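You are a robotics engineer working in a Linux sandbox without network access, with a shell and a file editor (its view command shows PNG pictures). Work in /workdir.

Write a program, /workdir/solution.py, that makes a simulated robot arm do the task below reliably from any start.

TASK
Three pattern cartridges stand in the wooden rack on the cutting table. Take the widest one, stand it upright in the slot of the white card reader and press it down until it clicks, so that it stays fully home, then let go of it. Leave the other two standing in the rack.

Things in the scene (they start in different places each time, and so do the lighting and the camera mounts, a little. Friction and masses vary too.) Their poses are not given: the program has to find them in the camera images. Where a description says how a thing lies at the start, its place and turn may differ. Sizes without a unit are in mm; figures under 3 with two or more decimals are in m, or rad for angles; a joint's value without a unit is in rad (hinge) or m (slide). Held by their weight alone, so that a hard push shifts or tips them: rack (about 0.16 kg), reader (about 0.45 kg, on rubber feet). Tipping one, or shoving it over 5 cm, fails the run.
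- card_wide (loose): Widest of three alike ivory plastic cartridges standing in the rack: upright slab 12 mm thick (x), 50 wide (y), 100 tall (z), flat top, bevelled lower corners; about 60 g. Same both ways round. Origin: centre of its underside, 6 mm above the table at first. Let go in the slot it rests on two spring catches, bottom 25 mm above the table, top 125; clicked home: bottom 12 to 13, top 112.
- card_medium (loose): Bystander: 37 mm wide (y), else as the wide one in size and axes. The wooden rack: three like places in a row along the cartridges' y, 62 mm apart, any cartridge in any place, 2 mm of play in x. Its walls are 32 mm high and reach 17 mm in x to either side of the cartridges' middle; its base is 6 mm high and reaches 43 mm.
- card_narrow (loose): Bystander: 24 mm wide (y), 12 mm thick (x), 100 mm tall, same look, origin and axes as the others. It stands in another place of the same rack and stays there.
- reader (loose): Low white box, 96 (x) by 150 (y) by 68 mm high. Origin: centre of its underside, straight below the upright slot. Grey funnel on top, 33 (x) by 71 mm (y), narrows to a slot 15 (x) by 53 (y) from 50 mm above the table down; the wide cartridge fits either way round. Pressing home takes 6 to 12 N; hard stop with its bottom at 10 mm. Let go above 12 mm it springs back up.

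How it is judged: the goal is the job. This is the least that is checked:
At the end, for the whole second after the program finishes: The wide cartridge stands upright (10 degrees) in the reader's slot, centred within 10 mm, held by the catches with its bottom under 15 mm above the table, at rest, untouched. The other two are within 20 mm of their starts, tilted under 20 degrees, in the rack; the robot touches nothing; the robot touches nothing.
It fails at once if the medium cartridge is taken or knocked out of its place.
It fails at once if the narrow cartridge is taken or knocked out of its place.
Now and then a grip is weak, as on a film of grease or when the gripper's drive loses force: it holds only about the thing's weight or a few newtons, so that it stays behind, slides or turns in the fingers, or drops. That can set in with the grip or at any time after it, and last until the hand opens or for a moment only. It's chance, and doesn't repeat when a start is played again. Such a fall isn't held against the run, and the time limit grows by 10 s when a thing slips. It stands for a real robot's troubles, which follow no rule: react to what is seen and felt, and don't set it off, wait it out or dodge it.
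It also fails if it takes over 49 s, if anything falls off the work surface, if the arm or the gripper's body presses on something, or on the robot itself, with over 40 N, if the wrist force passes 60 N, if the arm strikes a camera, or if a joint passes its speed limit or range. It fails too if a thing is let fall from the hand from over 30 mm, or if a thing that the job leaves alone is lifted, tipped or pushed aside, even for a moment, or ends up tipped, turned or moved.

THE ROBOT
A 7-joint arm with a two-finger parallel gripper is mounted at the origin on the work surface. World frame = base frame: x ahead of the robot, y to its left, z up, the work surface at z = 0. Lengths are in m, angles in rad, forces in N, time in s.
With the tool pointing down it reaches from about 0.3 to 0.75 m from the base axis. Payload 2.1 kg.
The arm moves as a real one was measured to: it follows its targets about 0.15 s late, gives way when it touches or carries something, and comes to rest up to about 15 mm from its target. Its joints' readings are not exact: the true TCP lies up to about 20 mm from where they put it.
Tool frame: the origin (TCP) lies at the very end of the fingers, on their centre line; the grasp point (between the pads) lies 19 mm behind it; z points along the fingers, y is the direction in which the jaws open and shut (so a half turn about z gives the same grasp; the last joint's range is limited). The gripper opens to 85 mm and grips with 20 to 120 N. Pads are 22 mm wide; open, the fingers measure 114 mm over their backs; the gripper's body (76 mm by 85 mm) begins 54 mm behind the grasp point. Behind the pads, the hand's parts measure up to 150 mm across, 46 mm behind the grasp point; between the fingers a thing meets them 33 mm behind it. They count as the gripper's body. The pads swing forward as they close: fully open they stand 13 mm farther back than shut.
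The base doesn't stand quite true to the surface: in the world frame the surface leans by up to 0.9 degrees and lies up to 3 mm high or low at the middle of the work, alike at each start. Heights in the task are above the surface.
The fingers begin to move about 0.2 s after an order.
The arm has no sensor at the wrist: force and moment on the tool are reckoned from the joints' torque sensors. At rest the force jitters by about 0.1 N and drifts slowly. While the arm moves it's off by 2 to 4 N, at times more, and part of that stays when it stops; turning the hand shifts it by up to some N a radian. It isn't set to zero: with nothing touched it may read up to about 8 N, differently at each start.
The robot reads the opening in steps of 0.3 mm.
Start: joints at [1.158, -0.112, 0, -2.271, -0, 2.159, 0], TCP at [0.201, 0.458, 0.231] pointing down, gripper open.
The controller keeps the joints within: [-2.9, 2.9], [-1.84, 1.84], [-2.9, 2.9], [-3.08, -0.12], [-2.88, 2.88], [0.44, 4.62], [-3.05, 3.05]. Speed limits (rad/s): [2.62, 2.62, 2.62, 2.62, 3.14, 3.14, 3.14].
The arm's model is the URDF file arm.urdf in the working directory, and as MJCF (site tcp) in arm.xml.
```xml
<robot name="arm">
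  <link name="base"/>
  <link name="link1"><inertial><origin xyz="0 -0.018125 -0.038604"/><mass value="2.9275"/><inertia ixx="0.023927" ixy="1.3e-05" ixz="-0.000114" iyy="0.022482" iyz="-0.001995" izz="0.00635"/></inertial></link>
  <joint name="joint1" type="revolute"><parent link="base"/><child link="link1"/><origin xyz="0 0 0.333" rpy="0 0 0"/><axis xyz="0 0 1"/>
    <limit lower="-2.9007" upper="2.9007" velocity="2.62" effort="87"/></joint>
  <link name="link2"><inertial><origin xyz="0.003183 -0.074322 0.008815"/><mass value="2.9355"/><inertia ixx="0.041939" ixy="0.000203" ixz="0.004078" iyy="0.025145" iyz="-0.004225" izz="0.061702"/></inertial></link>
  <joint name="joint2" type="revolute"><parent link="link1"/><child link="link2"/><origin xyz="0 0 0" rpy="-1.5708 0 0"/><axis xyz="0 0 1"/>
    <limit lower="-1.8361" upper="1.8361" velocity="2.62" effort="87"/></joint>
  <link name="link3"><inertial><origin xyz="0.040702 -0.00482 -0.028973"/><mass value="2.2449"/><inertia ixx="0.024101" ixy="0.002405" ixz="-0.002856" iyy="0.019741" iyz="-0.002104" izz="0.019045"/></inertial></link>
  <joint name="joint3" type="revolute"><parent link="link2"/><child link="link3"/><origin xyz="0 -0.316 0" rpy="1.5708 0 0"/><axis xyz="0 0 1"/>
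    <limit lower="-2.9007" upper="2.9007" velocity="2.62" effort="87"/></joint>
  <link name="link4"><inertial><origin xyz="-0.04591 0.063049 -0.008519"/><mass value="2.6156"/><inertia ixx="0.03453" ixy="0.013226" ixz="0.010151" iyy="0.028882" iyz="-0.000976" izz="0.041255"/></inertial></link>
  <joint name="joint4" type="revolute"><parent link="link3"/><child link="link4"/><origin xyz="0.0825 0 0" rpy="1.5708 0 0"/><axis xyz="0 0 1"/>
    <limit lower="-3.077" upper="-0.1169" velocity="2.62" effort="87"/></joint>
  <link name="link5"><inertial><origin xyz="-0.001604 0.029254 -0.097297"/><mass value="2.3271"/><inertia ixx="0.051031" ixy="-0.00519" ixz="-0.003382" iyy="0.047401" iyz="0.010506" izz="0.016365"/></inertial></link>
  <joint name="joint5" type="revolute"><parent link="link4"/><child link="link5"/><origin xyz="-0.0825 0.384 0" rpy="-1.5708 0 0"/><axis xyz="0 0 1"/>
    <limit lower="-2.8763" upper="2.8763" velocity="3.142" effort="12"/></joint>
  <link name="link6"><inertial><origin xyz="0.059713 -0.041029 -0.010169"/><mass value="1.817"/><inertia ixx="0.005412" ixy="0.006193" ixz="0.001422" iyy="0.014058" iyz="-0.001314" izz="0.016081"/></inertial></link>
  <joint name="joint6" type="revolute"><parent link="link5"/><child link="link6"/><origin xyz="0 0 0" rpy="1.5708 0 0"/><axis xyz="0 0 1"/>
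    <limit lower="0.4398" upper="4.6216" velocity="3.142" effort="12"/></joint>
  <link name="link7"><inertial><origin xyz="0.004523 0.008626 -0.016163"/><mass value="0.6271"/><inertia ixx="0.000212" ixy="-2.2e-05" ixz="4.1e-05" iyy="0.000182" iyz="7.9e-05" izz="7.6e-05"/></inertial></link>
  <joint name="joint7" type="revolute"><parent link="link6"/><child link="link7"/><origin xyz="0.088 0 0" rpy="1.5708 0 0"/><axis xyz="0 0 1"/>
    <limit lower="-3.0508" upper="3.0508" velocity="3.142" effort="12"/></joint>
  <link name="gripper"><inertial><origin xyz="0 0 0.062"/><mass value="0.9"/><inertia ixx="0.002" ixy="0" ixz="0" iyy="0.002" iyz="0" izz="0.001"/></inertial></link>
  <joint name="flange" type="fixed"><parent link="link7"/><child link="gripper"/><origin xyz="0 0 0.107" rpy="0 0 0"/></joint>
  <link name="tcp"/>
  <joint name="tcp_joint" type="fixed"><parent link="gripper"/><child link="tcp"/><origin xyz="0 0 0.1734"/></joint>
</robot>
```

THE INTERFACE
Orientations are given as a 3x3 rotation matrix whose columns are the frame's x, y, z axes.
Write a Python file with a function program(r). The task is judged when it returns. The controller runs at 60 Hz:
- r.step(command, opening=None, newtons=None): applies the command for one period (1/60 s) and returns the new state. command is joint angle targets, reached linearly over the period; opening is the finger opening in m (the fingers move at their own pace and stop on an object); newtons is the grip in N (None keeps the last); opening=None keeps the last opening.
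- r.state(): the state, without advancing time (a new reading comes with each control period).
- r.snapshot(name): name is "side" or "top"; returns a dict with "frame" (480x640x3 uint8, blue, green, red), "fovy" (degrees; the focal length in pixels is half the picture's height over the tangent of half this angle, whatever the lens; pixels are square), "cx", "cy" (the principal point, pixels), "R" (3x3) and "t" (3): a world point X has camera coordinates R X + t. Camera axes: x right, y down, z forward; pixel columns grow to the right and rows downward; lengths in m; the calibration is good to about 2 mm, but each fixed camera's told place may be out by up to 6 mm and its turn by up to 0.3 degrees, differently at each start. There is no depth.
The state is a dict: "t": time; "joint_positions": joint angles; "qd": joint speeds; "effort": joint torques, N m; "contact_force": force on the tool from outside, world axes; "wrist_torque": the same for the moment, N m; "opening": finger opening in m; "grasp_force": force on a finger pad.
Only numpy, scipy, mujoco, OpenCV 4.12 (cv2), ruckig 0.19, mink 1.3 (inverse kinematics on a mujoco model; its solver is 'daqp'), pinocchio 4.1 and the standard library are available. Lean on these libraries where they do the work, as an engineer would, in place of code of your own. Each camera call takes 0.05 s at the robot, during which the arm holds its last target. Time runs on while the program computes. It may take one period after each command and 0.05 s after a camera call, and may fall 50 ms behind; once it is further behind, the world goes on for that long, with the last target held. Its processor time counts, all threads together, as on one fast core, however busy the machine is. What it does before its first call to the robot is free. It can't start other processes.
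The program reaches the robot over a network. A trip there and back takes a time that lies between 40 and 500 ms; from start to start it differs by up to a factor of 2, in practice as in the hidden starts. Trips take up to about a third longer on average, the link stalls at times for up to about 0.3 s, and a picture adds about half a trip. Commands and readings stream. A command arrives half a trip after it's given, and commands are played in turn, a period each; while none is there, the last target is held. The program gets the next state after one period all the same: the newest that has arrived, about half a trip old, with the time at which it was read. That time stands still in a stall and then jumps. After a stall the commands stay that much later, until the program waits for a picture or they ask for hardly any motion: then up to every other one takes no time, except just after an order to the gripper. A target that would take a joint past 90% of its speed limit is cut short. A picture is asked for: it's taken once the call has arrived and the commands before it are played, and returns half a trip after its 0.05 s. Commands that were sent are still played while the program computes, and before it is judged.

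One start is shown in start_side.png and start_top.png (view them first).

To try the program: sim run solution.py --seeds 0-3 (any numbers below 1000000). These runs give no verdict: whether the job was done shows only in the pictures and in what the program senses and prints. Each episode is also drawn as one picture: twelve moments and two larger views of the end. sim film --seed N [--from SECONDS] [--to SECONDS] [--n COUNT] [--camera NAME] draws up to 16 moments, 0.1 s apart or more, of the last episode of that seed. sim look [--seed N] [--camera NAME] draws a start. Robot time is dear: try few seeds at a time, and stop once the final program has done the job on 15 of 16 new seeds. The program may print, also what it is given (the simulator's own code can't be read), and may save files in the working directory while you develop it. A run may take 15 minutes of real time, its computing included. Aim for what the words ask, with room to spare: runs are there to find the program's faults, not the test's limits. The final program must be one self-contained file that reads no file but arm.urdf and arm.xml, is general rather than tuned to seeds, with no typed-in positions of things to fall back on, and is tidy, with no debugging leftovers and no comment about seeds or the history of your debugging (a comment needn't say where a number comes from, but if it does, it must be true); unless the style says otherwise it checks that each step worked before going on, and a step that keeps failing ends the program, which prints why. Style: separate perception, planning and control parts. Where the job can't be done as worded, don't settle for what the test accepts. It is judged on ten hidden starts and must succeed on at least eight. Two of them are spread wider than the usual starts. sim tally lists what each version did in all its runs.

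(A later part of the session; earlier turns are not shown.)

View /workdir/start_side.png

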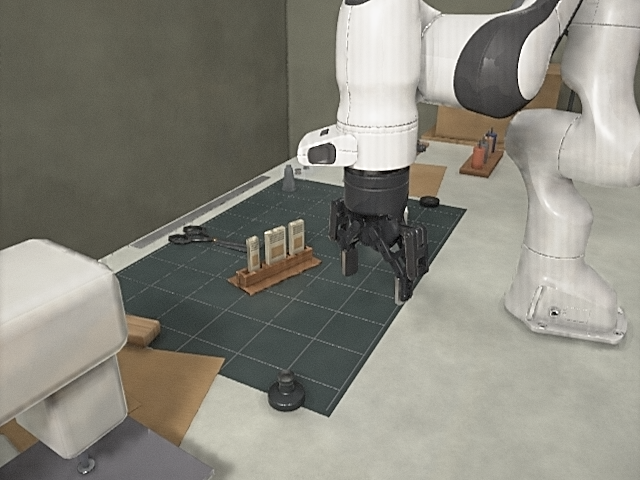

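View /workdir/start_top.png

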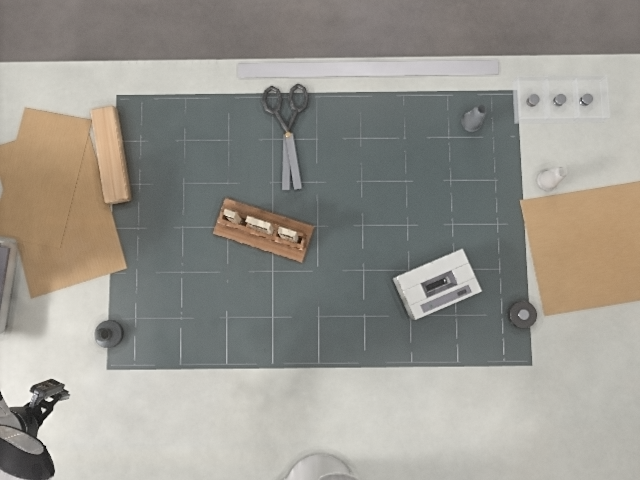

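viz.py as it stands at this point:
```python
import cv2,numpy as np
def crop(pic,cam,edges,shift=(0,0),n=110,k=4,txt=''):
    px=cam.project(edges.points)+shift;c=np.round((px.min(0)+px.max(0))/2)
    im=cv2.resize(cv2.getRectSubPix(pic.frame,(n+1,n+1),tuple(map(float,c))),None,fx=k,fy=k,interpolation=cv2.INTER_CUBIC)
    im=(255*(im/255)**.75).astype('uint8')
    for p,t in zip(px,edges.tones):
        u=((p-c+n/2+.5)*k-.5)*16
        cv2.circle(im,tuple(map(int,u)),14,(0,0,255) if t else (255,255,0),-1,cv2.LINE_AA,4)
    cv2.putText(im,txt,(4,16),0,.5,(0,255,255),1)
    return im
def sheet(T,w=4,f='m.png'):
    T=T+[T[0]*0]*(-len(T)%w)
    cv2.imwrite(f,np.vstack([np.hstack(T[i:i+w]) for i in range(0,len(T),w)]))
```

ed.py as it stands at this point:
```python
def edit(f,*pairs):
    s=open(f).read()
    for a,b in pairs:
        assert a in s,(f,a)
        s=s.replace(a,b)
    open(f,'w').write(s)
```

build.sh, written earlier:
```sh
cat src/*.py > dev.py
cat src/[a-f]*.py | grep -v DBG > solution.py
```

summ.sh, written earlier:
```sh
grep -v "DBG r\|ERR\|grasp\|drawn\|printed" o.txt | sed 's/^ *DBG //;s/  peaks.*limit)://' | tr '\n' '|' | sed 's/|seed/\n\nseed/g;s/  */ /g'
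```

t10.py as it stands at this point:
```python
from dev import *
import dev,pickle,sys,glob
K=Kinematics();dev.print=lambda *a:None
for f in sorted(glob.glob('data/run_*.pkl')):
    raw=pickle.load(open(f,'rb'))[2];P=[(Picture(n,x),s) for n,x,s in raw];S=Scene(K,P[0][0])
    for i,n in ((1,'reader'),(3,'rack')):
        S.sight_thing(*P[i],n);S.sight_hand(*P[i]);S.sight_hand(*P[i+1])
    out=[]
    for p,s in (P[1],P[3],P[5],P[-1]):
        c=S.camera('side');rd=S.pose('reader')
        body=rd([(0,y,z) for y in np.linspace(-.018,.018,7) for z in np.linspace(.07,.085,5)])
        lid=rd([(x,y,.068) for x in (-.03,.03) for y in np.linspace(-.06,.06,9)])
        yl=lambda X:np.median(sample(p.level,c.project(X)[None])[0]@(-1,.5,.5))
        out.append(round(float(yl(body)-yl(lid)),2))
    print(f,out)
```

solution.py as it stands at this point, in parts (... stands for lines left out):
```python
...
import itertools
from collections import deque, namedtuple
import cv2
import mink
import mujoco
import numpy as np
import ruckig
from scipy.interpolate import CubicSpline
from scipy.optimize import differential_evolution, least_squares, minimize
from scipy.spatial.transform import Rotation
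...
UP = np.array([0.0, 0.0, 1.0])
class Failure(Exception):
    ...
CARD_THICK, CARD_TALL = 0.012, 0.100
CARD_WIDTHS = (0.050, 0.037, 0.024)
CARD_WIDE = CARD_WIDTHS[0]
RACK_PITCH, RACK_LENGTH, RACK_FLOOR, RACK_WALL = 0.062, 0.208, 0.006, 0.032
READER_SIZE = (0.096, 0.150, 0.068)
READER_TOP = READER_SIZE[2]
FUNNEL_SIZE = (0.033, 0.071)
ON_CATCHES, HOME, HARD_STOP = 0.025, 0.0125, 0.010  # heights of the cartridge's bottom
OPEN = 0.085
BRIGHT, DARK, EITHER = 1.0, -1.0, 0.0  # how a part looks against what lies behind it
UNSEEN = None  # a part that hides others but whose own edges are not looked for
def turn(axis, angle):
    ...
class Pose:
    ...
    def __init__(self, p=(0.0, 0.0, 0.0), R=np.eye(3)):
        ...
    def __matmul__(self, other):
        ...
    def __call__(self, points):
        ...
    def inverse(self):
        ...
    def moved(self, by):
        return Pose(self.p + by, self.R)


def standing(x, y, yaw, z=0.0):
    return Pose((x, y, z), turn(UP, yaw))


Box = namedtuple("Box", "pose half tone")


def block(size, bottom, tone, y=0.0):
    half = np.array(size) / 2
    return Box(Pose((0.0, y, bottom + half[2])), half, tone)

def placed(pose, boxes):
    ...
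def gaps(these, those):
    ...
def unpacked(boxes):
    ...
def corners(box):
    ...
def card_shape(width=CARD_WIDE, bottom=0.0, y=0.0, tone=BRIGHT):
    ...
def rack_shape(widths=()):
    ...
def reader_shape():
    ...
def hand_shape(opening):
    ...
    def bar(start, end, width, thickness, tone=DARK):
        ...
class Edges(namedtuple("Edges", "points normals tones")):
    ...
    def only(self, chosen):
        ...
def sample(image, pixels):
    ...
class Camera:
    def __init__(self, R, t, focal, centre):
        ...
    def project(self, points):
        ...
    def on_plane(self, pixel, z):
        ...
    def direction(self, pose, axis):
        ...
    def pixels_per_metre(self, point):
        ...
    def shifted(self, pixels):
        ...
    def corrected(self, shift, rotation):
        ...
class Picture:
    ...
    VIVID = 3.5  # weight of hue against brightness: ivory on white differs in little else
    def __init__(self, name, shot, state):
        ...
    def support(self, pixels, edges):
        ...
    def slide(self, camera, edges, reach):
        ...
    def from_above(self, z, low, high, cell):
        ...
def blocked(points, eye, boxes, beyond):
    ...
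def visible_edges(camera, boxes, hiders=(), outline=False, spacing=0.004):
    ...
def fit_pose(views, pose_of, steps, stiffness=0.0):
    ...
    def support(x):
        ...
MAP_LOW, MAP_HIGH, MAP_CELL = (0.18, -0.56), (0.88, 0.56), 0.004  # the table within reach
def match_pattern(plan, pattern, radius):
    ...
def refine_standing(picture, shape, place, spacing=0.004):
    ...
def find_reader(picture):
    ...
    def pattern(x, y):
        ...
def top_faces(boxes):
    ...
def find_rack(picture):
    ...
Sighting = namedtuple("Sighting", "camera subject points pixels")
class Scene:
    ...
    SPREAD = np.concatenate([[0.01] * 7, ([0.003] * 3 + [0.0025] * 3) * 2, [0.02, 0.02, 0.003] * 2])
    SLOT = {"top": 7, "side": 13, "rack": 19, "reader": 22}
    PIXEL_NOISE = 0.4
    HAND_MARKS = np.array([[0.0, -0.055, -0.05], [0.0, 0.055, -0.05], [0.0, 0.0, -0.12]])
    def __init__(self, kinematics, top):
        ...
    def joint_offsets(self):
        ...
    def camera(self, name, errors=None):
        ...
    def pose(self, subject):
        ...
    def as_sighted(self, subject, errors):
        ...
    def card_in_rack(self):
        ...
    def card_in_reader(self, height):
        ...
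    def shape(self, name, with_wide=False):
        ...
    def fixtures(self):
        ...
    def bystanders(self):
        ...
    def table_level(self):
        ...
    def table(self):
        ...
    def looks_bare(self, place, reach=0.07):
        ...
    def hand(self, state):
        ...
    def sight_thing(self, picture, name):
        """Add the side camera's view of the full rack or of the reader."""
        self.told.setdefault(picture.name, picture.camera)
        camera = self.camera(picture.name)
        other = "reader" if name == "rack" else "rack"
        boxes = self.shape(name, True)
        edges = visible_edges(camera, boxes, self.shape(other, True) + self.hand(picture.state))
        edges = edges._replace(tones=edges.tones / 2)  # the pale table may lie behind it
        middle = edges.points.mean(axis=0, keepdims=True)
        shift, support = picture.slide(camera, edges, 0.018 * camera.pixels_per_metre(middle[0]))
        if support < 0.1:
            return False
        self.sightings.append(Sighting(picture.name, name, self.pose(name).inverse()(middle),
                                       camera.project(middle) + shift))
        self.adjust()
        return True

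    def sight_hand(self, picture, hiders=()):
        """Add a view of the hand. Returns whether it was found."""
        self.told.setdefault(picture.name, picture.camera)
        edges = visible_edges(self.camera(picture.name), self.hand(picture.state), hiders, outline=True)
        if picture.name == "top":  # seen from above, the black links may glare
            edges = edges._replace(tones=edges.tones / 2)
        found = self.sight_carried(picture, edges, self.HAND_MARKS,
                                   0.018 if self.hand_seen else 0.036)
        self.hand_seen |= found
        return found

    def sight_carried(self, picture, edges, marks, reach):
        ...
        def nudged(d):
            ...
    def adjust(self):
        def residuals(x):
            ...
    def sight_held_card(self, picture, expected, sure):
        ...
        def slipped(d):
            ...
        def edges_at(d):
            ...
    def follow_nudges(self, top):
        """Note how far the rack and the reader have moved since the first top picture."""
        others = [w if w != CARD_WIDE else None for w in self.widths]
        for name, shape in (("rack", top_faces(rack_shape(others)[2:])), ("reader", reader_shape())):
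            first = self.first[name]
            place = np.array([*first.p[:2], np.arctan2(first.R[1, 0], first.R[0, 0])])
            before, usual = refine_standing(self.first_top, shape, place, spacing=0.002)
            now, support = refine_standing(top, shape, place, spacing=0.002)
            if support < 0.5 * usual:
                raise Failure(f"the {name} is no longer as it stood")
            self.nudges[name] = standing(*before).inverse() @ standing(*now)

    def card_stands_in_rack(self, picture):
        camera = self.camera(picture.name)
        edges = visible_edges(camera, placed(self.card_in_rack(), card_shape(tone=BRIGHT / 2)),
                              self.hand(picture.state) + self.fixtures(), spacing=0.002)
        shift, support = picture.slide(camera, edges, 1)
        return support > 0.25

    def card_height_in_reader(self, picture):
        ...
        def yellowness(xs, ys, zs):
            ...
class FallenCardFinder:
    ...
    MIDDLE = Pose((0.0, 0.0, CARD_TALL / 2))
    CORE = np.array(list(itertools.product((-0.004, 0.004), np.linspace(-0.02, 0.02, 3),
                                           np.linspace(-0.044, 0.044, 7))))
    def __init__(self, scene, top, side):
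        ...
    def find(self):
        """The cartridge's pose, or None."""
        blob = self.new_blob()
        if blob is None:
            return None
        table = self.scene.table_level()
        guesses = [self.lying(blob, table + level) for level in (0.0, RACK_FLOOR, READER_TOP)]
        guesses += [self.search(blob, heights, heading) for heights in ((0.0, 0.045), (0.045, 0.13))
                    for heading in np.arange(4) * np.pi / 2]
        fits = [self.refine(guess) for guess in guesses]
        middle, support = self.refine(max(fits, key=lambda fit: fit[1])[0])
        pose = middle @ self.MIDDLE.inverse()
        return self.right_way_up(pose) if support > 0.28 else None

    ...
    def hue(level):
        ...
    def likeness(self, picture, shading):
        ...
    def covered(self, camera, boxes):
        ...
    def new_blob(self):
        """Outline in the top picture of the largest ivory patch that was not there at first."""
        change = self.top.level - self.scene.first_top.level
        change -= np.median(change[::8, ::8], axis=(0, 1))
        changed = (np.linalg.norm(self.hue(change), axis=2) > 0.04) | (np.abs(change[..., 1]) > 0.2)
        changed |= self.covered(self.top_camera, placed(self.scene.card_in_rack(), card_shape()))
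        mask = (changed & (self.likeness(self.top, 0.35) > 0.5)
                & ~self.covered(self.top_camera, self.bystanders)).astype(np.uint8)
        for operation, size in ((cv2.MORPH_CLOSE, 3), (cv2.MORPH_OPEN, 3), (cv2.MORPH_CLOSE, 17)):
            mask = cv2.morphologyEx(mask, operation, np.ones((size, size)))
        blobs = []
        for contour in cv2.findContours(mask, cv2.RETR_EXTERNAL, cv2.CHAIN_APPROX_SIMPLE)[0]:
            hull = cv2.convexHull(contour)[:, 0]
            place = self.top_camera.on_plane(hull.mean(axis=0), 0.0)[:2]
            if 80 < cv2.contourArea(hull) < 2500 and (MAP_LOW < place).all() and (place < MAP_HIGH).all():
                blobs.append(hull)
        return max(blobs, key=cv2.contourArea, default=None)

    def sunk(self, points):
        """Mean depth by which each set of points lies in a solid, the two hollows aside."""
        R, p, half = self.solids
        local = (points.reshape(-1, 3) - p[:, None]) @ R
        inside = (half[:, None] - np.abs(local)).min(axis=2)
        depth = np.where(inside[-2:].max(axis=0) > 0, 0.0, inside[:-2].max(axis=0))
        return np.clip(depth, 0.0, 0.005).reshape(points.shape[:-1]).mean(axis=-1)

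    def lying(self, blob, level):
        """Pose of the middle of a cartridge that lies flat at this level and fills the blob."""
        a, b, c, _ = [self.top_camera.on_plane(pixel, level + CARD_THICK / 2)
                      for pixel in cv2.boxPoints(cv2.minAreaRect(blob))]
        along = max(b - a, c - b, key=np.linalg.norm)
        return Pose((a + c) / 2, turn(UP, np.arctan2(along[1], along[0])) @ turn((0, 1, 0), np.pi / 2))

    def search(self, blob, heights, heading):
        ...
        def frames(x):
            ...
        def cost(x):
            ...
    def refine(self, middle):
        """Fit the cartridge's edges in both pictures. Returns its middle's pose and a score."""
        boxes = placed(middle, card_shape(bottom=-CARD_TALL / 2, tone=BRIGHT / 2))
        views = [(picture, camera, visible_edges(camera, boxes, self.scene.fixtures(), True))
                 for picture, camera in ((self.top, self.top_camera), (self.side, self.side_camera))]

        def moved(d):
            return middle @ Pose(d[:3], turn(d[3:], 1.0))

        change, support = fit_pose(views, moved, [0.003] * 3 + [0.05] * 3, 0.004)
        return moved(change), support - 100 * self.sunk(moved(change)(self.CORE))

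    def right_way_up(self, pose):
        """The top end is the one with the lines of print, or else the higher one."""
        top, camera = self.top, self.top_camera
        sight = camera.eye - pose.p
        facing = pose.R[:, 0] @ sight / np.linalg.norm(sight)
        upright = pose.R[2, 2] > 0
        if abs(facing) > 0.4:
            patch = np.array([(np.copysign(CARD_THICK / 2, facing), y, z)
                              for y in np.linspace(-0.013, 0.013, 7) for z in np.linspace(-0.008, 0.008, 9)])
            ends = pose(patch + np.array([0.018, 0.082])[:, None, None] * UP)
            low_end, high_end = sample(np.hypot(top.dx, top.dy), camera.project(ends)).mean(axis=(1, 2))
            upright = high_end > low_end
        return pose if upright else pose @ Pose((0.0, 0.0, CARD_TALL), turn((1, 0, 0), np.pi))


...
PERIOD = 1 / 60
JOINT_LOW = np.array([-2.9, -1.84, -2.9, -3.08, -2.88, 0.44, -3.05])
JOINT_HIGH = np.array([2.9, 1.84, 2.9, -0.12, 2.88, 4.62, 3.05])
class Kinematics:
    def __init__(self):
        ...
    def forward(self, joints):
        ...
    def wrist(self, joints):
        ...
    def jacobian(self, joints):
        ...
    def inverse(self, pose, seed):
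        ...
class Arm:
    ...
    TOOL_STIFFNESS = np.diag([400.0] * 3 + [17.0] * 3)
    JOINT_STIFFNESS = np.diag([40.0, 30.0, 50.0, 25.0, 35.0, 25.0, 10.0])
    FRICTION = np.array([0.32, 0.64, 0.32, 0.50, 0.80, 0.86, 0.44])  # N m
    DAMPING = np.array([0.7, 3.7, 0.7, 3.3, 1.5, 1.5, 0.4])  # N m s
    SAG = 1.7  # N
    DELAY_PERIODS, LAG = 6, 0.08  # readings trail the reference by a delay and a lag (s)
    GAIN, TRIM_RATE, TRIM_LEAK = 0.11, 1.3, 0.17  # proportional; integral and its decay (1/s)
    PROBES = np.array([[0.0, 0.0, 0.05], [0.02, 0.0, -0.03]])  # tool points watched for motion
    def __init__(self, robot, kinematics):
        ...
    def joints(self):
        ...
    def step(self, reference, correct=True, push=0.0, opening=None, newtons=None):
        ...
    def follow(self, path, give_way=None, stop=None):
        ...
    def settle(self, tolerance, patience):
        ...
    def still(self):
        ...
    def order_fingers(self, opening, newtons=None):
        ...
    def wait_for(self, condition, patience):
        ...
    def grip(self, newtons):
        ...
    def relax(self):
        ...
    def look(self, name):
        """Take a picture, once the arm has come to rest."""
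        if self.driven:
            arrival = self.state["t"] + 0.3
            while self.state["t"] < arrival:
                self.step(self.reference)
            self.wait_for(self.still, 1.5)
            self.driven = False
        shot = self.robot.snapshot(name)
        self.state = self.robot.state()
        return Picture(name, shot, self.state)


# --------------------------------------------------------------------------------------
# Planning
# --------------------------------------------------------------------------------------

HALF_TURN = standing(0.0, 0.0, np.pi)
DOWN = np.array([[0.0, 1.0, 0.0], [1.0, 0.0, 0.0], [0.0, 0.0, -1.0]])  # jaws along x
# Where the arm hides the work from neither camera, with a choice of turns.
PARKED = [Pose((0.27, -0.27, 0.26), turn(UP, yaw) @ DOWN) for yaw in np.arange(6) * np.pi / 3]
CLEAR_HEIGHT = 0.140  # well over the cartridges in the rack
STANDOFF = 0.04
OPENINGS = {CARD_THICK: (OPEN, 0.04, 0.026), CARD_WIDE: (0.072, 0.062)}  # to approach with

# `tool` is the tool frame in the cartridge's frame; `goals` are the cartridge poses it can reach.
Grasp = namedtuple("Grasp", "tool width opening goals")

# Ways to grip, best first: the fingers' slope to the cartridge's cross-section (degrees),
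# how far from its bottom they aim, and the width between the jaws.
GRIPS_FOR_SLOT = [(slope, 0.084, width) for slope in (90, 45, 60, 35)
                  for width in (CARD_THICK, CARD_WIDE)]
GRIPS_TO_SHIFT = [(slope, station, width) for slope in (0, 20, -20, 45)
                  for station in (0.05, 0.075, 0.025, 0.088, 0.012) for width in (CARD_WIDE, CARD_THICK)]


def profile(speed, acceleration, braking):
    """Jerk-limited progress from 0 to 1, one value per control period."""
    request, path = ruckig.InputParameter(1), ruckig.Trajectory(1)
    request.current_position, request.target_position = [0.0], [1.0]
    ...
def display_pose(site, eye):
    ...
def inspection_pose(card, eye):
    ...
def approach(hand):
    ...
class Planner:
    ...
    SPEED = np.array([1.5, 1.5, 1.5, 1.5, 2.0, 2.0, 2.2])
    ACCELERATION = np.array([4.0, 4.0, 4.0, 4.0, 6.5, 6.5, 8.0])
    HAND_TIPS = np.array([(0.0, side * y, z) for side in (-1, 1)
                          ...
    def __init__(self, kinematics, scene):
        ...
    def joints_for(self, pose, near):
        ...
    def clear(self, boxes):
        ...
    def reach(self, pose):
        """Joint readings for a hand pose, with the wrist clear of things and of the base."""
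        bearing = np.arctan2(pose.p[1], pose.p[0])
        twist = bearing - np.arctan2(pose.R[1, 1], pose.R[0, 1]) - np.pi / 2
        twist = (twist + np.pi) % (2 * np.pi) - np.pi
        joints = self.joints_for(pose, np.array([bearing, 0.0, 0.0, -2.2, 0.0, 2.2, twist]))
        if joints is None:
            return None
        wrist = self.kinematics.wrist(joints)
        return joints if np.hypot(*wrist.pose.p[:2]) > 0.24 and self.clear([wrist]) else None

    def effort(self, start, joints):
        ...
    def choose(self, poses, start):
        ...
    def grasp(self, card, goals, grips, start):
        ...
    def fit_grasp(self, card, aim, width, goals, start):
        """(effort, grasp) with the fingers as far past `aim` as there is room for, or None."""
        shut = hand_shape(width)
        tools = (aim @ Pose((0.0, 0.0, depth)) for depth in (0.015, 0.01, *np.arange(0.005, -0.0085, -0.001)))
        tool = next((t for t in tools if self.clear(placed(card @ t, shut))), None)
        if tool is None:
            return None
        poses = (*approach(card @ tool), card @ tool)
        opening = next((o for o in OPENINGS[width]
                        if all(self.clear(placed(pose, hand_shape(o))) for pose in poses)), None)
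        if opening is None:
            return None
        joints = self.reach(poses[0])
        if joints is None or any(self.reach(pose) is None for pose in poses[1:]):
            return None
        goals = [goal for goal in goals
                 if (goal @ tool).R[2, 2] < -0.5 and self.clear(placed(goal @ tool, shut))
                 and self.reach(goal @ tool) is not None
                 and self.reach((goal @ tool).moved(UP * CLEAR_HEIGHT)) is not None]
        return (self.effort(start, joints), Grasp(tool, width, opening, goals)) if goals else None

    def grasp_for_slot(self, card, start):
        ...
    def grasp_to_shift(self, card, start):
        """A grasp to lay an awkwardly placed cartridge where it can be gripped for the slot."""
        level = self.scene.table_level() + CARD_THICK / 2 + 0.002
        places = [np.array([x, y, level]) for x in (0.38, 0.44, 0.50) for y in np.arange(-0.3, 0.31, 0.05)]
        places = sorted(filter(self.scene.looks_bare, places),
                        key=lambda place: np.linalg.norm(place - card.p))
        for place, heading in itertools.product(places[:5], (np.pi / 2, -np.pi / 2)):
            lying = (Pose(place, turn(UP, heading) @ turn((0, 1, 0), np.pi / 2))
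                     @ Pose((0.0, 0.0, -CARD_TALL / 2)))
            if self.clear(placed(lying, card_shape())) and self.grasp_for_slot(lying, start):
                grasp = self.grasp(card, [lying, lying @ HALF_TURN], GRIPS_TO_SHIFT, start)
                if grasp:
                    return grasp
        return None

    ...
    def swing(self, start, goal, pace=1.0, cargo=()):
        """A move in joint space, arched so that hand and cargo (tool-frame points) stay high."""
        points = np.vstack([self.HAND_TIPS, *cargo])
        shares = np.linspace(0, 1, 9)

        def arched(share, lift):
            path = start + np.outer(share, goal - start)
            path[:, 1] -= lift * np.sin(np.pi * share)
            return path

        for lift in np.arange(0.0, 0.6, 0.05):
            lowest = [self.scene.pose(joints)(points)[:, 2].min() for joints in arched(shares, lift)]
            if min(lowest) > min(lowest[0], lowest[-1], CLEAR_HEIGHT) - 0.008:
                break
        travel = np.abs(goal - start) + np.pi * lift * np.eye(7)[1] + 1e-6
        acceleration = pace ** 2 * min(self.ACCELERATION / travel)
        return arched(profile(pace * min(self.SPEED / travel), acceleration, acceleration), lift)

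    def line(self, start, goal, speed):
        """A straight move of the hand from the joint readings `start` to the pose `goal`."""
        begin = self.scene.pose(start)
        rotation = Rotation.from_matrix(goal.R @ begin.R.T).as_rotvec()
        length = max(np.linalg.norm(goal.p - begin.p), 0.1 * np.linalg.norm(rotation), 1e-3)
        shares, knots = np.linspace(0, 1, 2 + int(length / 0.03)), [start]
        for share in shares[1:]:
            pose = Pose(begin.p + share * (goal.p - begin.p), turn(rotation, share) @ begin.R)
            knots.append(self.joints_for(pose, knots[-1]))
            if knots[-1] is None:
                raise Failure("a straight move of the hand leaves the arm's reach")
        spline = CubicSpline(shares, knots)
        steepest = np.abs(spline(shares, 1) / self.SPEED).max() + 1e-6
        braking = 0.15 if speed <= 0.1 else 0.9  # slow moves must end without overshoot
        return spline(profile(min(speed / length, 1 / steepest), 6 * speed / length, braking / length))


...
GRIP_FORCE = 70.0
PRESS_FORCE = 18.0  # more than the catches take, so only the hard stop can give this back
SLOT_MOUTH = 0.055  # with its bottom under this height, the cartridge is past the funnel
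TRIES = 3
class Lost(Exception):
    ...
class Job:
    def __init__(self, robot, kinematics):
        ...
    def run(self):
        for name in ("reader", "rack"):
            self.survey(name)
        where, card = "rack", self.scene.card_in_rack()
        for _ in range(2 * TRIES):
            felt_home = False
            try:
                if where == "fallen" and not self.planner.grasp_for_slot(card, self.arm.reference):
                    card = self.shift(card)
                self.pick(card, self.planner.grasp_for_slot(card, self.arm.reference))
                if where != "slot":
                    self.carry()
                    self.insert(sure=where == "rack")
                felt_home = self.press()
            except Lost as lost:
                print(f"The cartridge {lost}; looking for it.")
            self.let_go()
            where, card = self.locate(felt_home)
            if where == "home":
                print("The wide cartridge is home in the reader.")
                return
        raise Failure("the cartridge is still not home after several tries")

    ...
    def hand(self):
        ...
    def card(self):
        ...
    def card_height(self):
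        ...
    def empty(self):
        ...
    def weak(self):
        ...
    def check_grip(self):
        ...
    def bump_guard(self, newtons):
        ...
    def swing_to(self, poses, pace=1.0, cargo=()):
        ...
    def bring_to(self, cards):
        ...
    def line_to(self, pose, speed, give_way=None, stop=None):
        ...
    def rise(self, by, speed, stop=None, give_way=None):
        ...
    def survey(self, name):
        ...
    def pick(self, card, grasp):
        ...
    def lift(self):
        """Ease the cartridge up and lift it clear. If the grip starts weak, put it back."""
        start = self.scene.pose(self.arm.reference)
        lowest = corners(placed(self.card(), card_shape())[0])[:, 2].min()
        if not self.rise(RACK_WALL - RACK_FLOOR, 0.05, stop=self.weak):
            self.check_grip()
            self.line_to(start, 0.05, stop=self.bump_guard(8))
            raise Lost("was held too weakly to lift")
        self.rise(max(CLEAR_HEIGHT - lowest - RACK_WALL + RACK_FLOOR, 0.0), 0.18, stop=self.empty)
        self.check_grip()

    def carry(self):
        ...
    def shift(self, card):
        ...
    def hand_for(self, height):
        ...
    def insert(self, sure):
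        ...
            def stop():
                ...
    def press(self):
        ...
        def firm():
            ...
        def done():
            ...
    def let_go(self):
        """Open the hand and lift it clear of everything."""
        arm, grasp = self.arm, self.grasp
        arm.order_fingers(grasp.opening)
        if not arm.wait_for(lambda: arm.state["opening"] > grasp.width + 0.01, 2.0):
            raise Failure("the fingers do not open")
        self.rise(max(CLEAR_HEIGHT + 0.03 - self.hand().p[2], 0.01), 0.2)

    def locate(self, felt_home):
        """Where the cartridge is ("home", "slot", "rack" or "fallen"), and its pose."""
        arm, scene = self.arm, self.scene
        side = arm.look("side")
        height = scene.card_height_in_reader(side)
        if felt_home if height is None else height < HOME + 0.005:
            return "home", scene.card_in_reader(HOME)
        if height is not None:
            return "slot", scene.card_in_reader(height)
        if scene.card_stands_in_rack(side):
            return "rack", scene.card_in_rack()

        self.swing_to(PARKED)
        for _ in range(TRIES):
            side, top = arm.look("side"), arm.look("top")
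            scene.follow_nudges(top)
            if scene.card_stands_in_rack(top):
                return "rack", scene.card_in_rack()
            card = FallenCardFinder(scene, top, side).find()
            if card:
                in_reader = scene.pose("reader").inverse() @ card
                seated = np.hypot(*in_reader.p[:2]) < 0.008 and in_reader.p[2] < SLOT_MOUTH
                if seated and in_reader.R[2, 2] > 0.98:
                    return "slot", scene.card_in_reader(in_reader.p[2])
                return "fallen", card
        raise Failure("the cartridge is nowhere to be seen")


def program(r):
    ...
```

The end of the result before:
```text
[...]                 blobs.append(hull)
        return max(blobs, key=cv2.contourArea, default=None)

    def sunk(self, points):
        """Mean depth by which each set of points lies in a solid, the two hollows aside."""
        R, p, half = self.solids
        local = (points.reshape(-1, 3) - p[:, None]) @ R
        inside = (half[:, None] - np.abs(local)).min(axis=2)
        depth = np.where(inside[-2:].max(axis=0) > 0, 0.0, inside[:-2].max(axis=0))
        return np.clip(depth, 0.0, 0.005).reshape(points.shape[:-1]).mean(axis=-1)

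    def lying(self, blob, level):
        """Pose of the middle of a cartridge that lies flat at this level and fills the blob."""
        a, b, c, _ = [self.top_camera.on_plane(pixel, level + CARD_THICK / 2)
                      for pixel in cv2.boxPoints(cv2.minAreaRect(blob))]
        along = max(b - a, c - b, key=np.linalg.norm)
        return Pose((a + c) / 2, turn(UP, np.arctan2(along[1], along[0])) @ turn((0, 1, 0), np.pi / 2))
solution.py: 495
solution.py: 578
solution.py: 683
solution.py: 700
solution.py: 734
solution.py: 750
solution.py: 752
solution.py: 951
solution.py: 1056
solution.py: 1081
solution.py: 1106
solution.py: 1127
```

```bash
cd /workdir; cat > t13.py <<'E'
import pickle,glob,cv2,numpy as np,os
from viz import sheet
T=[]
for f in sorted(glob.glob('data/run_*.pkl'),key=os.path.getmtime)[-15:]:
  for fr,px,tones,txt in pickle.load(open(f,'rb'))[1]:
    if not txt.startswith('inslot'): continue
    n,k=50,7;c=np.round((px.min(0)+px.max(0))/2)
    im=cv2.resize(cv2.getRectSubPix(fr,(n+1,n+1),tuple(map(float,c))),None,fx=k,fy=k,interpolation=cv2.INTER_CUBIC)
    for p in px: cv2.circle(im,tuple(map(int,((p-c+n/2+.5)*k-.5)*16)),12,(0,0,255),-1,cv2.LINE_AA,4)
    cv2.putText(im,txt,(4,16),0,.55,(0,255,255),1);T.append(im)
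sheet(T,5)
E
python t13.py
```

View /workdir/m.png

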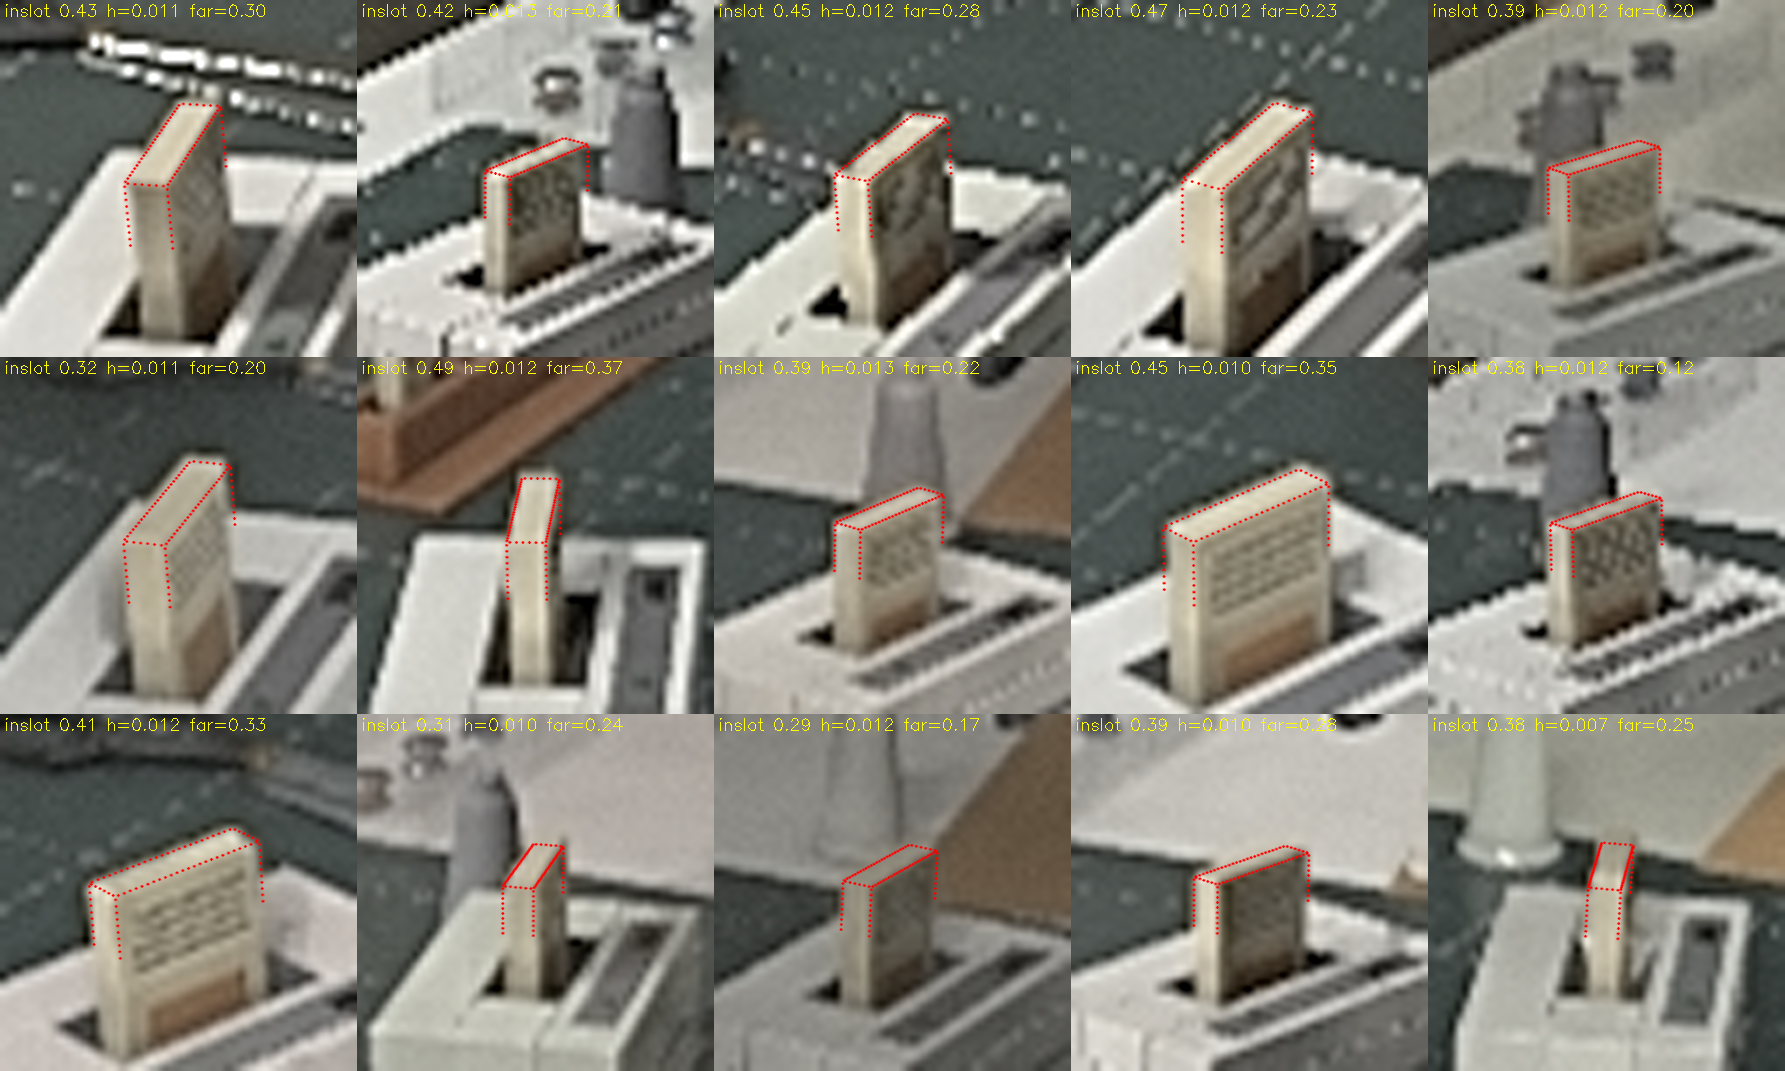

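```bash
cd /workdir; python - <<'E'
from ed import edit
edit('src/f_job.py',("self.locate(felt_home)",'self.locate(felt_home, pressed_again=where == "slot")'),
('''    def locate(self, felt_home):
        """Where the cartridge is ("home", "slot", "rack" or "fallen"), and its pose."""''','''    def locate(self, felt_home, pressed_again):
        """Where the cartridge is ("home", "slot", "rack" or "fallen"), and its pose.

        It counts as home when feel and picture agree, or after a second press if either says so.
        """'''),
('''        if felt_home if height is None else height < HOME + 0.005:
            return "home", scene.card_in_reader(HOME)
        if height is not None:
            return "slot", scene.card_in_reader(height)
''','''        seen_home = height is not None and height < (HOME + ON_CATCHES) / 2
        if (felt_home or seen_home) if pressed_again else (felt_home and seen_home):
            return "home", scene.card_in_reader(HOME)
        if height is not None or felt_home:
            return "slot", scene.card_in_reader(max(height or HOME, HOME))
'''),
('''        self.rise(max(CLEAR_HEIGHT - lowest - RACK_WALL + RACK_FLOOR, 0.0), 0.18, stop=self.empty)''','''        self.rise(max(CLEAR_HEIGHT - lowest - socket, 0.0), 0.18, stop=self.empty)'''),
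("        if not self.rise(RACK_WALL - RACK_FLOOR, 0.05","        socket = RACK_WALL - RACK_FLOOR\n        if not self.rise(socket, 0.05"))
edit('src/c_scene.py',('''        edges = visible_edges(self.camera(picture.name), self.hand(picture.state), hiders, outline=True)
''','''        camera = self.camera(picture.name)
        edges = visible_edges(camera, self.hand(picture.state), hiders, outline=True)
'''),('''        for name, shape in (("rack", top_faces(rack_shape(others)[2:])), ("reader", reader_shape())):
''','''        shapes = {"rack": top_faces(rack_shape(others)[2:]), "reader": reader_shape()}
        for name, shape in shapes.items():
'''),('''            if 80 < cv2.contourArea(hull) < 2500 and (MAP_LOW < place).all() and (place < MAP_HIGH).all():
''','''            on_map = (MAP_LOW < place).all() and (place < MAP_HIGH).all()
            if on_map and 80 < cv2.contourArea(hull) < 2500:
'''),("        return Pose((a + c) / 2, turn(UP, np.arctan2(along[1], along[0])) @ turn((0, 1, 0), np.pi / 2))","        return lying((a + c) / 2, np.arctan2(along[1], along[0]))"),
("self.lying(","self.flat_guess("),("def lying(self","def flat_guess(self"),
('''        shift, support = picture.slide(camera, edges, 1)
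''','''        support = picture.slide(camera, edges, 1)[1]; shift = np.zeros(2)  # DBG
        support = picture.slide(camera, edges, 1)[1]
'''),
('''        support = picture.slide(camera, edges, 1)[1]
''','''        _, support = picture.slide(camera, edges, 1)
'''),
('''                              for y in np.linspace(-0.013, 0.013, 7) for z in np.linspace(-0.008, 0.008, 9)])''','''                              for y in np.linspace(-0.013, 0.013, 7)
                              for z in np.linspace(-0.008, 0.008, 9)])'''),
('''            low_end, high_end = sample(np.hypot(top.dx, top.dy), camera.project(ends)).mean(axis=(1, 2))''','''            texture = sample(np.hypot(top.dx, top.dy), camera.project(ends))
            low_end, high_end = texture.mean(axis=(1, 2))'''),
('''        guesses += [self.search(blob, heights, heading) for heights in ((0.0, 0.045), (0.045, 0.13))
''','''        guesses += [self.search(blob, heights, heading)
                    for heights in ((0.0, 0.045), (0.045, 0.13))
'''),
('''        views = [(picture, camera, visible_edges(camera, boxes, self.scene.fixtures(), True))
                 for picture, camera in ((self.top, self.top_camera), (self.side, self.side_camera))]''','''        hiders = self.scene.fixtures()
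        views = [(picture, camera, visible_edges(camera, boxes, hiders, outline=True))
                 for picture, camera in ((self.top, self.top_camera),
                                         (self.side, self.side_camera))]'''))
edit('src/a_head.py',("Box = namedtuple",'''def lying(middle, heading):
    """The frame at the middle of a cartridge that lies flat, its top towards `heading`."""
    return Pose(middle, turn(UP, heading) @ turn((0, 1, 0), np.pi / 2))


Box = namedtuple'''))
edit('src/e_plan.py',('''            lying = (Pose(place, turn(UP, heading) @ turn((0, 1, 0), np.pi / 2))
                     @ Pose((0.0, 0.0, -CARD_TALL / 2)))
            if self.clear(placed(lying, card_shape())) and self.grasp_for_slot(lying, start):
                grasp = self.grasp(card, [lying, lying @ HALF_TURN],''','''            flat = lying(place, heading) @ Pose((0.0, 0.0, -CARD_TALL / 2))
            if self.clear(placed(flat, card_shape())) and self.grasp_for_slot(flat, start):
                grasp = self.grasp(card, [flat, flat @ HALF_TURN],'''),
("0.088, 0.012) for width","0.088, 0.012)\n                  for width"),
("        tools = (aim @ Pose((0.0, 0.0, depth)) for depth in (0.015, 0.01, *np.arange(0.005, -0.0085, -0.001)))","        depths = (0.015, 0.01, *np.arange(0.005, -0.0085, -0.001))\n        tools = (aim @ Pose((0.0, 0.0, depth)) for depth in depths)"),
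("for x in (0.38, 0.44, 0.50) for y in np","for x in (0.38, 0.44, 0.50)\n                  for y in np"),
("            lowest = [self.scene.pose(joints)(points)[:, 2].min() for joints in arched(shares, lift)]","            lowest = [self.scene.pose(q)(points)[:, 2].min() for q in arched(shares, lift)]"),
("        return joints if np.hypot(*wrist.pose.p[:2]) > 0.24 and self.clear([wrist]) else None","        off_base = np.hypot(*wrist.pose.p[:2]) > (0.19 if wrist.pose.p[2] > 0.33 else 0.24)\n        return joints if off_base and self.clear([wrist]) else None"),
("        return spline(profile(min(speed / length, 1 / steepest), 6 * speed / length, braking / length))","        rate = min(speed / length, 1 / steepest)\n        return spline(profile(rate, 6 * speed / length, braking / length))"))
E
sh build.sh; awk 'length>100{print FILENAME": "FNR}' solution.py
cat > hook_misc.py <<'E'

_step=Arm.step;_insert=Job.insert;_press=Job.press;CNT=[None,0,0]
def insert(self,sure):
    if not CNT[1]:
        CNT[1]=1
        if MODE=="dropin": CNT[0]=85
        if MODE=="slide":
            self.arm.look("side");self.grasp=self.grasp
    _insert(self,sure)
def press(self):
    if MODE=="nopress" and not CNT[2]:
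        CNT[2]=1;self.arm.wait_for(lambda:False,.3);self.arm.relax();return False
    return _press(self)
_pick=Job.pick
def pick(self,card,grasp):
    if MODE=="slide" and not CNT[2]:
        CNT[2]=1;_pick(self,card,grasp._replace(tool=Pose((0,0.004,.087),turn((1,0,0),.3)@grasp.tool.R)));self.grasp=grasp;self.in_hand=grasp.tool.inverse()
    else: _pick(self,card,grasp)
def step(self,reference,correct=True,push=0.,opening=None,newtons=None):
    if CNT[0] is not None:
        CNT[0]-=1
        if CNT[0]==0: opening=.0135
        if CNT[0]==-18: opening=0.
    _step(self,reference,correct,push,opening,newtons)
Arm.step=step;Job.insert=insert;Job.press=press;Job.pick=pick
E
i=31; for m in nopress slide dropin; do (cat dev.py hook_misc.py; echo "MODE='$m'") > devh.py; sim run devh.py --seeds $i > o.txt; echo $m; sh summ.sh; echo; i=$((i+1)); done;  (cat dev.py hook_drop.py; echo "DROPRANGE=(0,1)" ) | sed 's/CNT\[0\]=int(np.*print("DROP/CNT[0]=140;print("DROP/' > devdrop.py; sim run devdrop.py --seeds 8,34 > o.txt; sh summ.sh
```

```text
nopress
seed 31: ran (27.57 s, 0.53 s of it while the program computed)| {'wrist_N': 18.23, 'joint_speed': 0.66}|side reader 0.56 [4.7 2.1]|side hand 0.34 [2.7 4.2] -0.037|top hand 0.43 [-2.2 0.9] 0.017|side rack 0.43 [ 0.7 -1.5]|side hand 0.43 [-2.2 -2.1] 0.019|top hand 0.23 [0.7 1. ] -0.003|side hand 0.50 [0.1 0.3] -0.005|settle 7.92 0.14 1.1|miss [-0.7 -0.1 0.7]|side hand 0.32 [-0.2 -1.1] 0.011|side held 0.34 [ 0.001 -0.001 -0.087]|side hand 0.37 [1.6 0. ] -0.013|settle 14.59 0.67 1.3|insert 0.02501328337330845 16.2167|side inslot 0.49 h=0.023 far=0.37|side hand 0.31 [-0. 0.1] 0.009|settle 21.06 0.12 0.8|miss [ 0.2 -0.3 0.6]|pressed [-0.00109209 -0.00049735 0.00784815] 13.399999999999984 True 23.75|side inslot 0.48 h=0.010 far=0.39| The wide cartridge is home in the reader.|side rackmoved 0.43 [0.2 0. ]| readermoved 0.48 [0.1 0.1]| KEY e26f24 26.2|1 run|
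slide
seed 32: ran (22.57 s, 0.47 s of it while the program computed)| {'wrist_N': 16.56, 'joint_speed': 0.61}|side reader 0.56 [ 1.1 -0.6]|side hand 0.34 [2.5 4.9] -0.022|top hand 0.47 [-6. 3.4] 0.018|side rack 0.39 [ 0.3 -0.5]|side hand 0.43 [-0.4 1.3] 0.013|top hand 0.22 [0.1 0.9] 0.016|side hand 0.32 [0.3 1.2] 0.015|settle 8.6 0.51 0.7|miss [0.5 0.1 0.4]|side hand 0.35 [0.2 0.4] -0.005|side held 0.44 [-0. -0.022 0.291]|slip believed|settle 15.4 0.44 1.1|insert 0.02427631193895723 17.0167|pressed [-0.00155576 -0.00090824 0.01015575] 13.399999999999984 True 18.8417|side inslot 0.49 h=0.012 far=0.29| The wide cartridge is home in the reader.|side rackmoved 0.39 [-0.4 0. ]| readermoved 0.51 [-0.6 0.4]| KEY 7f63fb 21.2583|1 run|
dropin
seed 33: ran (24.1 s, 3.23 s of it while the program computed)| {'wrist_N': 5.59, 'joint_speed': 0.7}|side reader 0.57 [1.7 3.9]|side hand 0.34 [5.4 5.2] -0.024|top hand 0.42 [-4.3 1.2] 0.002|side rack 0.33 [-1. -0.]|side hand 0.35 [-0.3 0. ] 0.021|top hand 0.23 [ 1.8 -0.3] 0.008|side hand 0.42 [0.2 0.2] -0.011|settle 8.36 0.17 0.4|miss [ 0.1 0.4 -0. ]|side hand 0.37 [-0.1 0.1] 0.000|side held 0.47 [ 0.002 0.002 -0.06 ]|side hand 0.49 [1.3 0.2] -0.008|settle 15.09 0.13 1.3| The cartridge slipped from the fingers; looking for it.|side inslot 0.06 h=0.027 far=0.06|side inrack -0.08 [0. 0.]|nudge rack [0.0001 0. 0.0021] 0.49 0.5|nudge reader [ 0.0001 0.0001 -0. ] 0.65 0.7|top inrack 0.06 [0. 0.]|fits [-0.12 -0.09 0.17 -0.08 -0.08 -0.06 -0.03 0.18 0.15 0.15 0.17]|top fallen 0.22 0.075 [-0.1 -0.03 0.99]|side fallen 0.22 0.075 [-0.1 -0.03 0.99]|nudge rack [0.0002 0.0003 0.0031] 0.49 0.5|nudge reader [0.0002 0. 0.0018] 0.65 0.7|top inrack 0.06 [0. 0.]|fits [ 0.01 0.01 -0.01 0. -0.02 -0.01 -0.01 -0.02 -0.02 0.02 -0. ]|top fallen 0.02 0.047 [-0.55 -0.11 0.83]|side fallen 0.02 0.047 [-0.55 -0.11 0.83]|nudge rack [0.0002 0.0002 0.0026] 0.49 0.5|nudge reader [0.0001 0.0001 0.0009] 0.65 0.7|top inrack 0.06 [0. 0.]|fits [-0.12 -0.09 0.17 -0.07 -0.01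 -0.01 -0.08 0.18 0.16 0.11 0.17]|top fallen 0.22 0.075 [-0.09 -0.03 1. ]|side fallen 0.22 0.075 [-0.09 -0.03 1. ]|side rackmoved 0.35 [0.2 0. ]| readermoved 0.5 [-0.1 0. ]| Stopped: the cartridge is nowhere to be seen.| KEY 293c56 22.7833|1 run|
seed 8: ran (49.73 s, 1.62 s of it while the program computed)| {'wrist_N': 19.03, 'joint_speed': 0.66}|side reader 0.52 [ 1.8 -1.4]|side hand 0.37 [-1.4 1.4] 0.014|top hand 0.22 [-1.1 1.1] 0.005|side rack 0.40 [0.3 1.6]|side hand 0.25 [3.7 1.1] -0.026|top hand 0.38 [-0.4 0.4] 0.005|side hand 0.39 [0.5 0.3] -0.013|settle 10.11 1.62 1.9|miss [-0.4 1.5 -0.7]| DROP after 140| The cartridge slipped from the fingers; looking for it.|side inrack -0.07 [0. 0.]|nudge rack [-0.0001 -0.0001 -0.0025] 0.57 0.56|nudge reader [ 0. -0.0005 -0.0001] 0.63 0.63|top inrack 0.14 [0. 0.]|fits [ 0.57 0.57 0.27 0.49 0.3 0.5 0.21 0.24 -0.01 0.15 0.22]|top fallen 0.57 0.005 [-1. 0. -0.02]|side fallen 0.57 0.005 [-1. 0. -0.02]|ends 0.036538992 0.01103468|side hand 0.28 [ 0.8 -0.9] -0.006|settle 24.4 0.45 0.8|miss [-0.7 0. -0.4]|side hand 0.50 [0.8 0.2] -0.018|side held 0.32 [-0.003 -0.008 0.006]|slip believed|settle 31.4 0.76 1.1|insert 0.02485633842799158 33.025|pressed [ 0.00026291 -0.00136842 0.00658567] 18.0 False 36.2333|side inslot 0.40 h=0.012 far=0.22|side hand 0.46 [-0.2 0.3] -0.012|settle 43.41 1.62 1.8|miss [ 0.4 -1.6 0.3]|pressed [-0.00019025 -0.00010871 0.0088016 ] 13.599999999999984 True 45.8083|side inslot 0.39 h=0.013 far=0.20| The wide cartridge is home in the reader.|side rackmoved 0.44 [-0.1 0.5]| readermoved 0.44 [ 0.1 -0.1]| KEY 9af455 48.35

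seed 34: stopped at 49.00 s: out of time (49.0 s, 1.52 s of it while the program computed)| {'wrist_N': 27.16, 'joint_speed': 0.71}|side reader 0.45 [ 1.2 -0.4]|side hand 0.39 [-1. 1.6] 0.018|top hand 0.19 [-1.7 1.8] 0.005|side rack 0.42 [-2.6 3.9]|side hand 0.25 [ 2.2 -0.3] -0.026|top hand 0.32 [-0. 2.7] 0.007|side hand 0.21 [0.9 1.9] -0.012|settle 10.66 1.61 1.8|miss [-0.2 1.4 -0.8]| DROP after 140| The cartridge slipped from the fingers; looking for it.|side inrack 0.03 [0. 0.]|nudge rack [-0.0001 -0. 0.0009] 0.53 0.52|nudge reader [0.0001 0.0002 0.0009] 0.6 0.63|top inrack 0.10 [0. 0.]|fits [0.56 0.56 0.25 0.55 0.01 0.55 0.16 0.31 0.08 0.27 0.05]|top fallen 0.57 0.009 [-1. 0.03 0.04]|side fallen 0.57 0.009 [-1. 0.03 0.04]|ends 0.035066932 0.006672936|side hand 0.35 [0.3 0.1] 0.008|settle 25.41 0.63 1.2|miss [-0.3 1. -0. ]|settle 31.11 0.44 1.9|side hand 0.23 [0.2 1.2] -0.010|settle 36.84 0.19 1.7|miss [-1.1 -0.7 -1.1]|side hand 0.47 [ 0.6 -1.5] 0.002|side held 0.44 [-0.003 0.008 0.002]|slip believed|settle 44.46 1.02 1.5|insert 0.028884484026541778 46.075|pressed [0.00130411 0.00036731 0.01654641] 10.399999999999995 True 47.7083|2 run|
```

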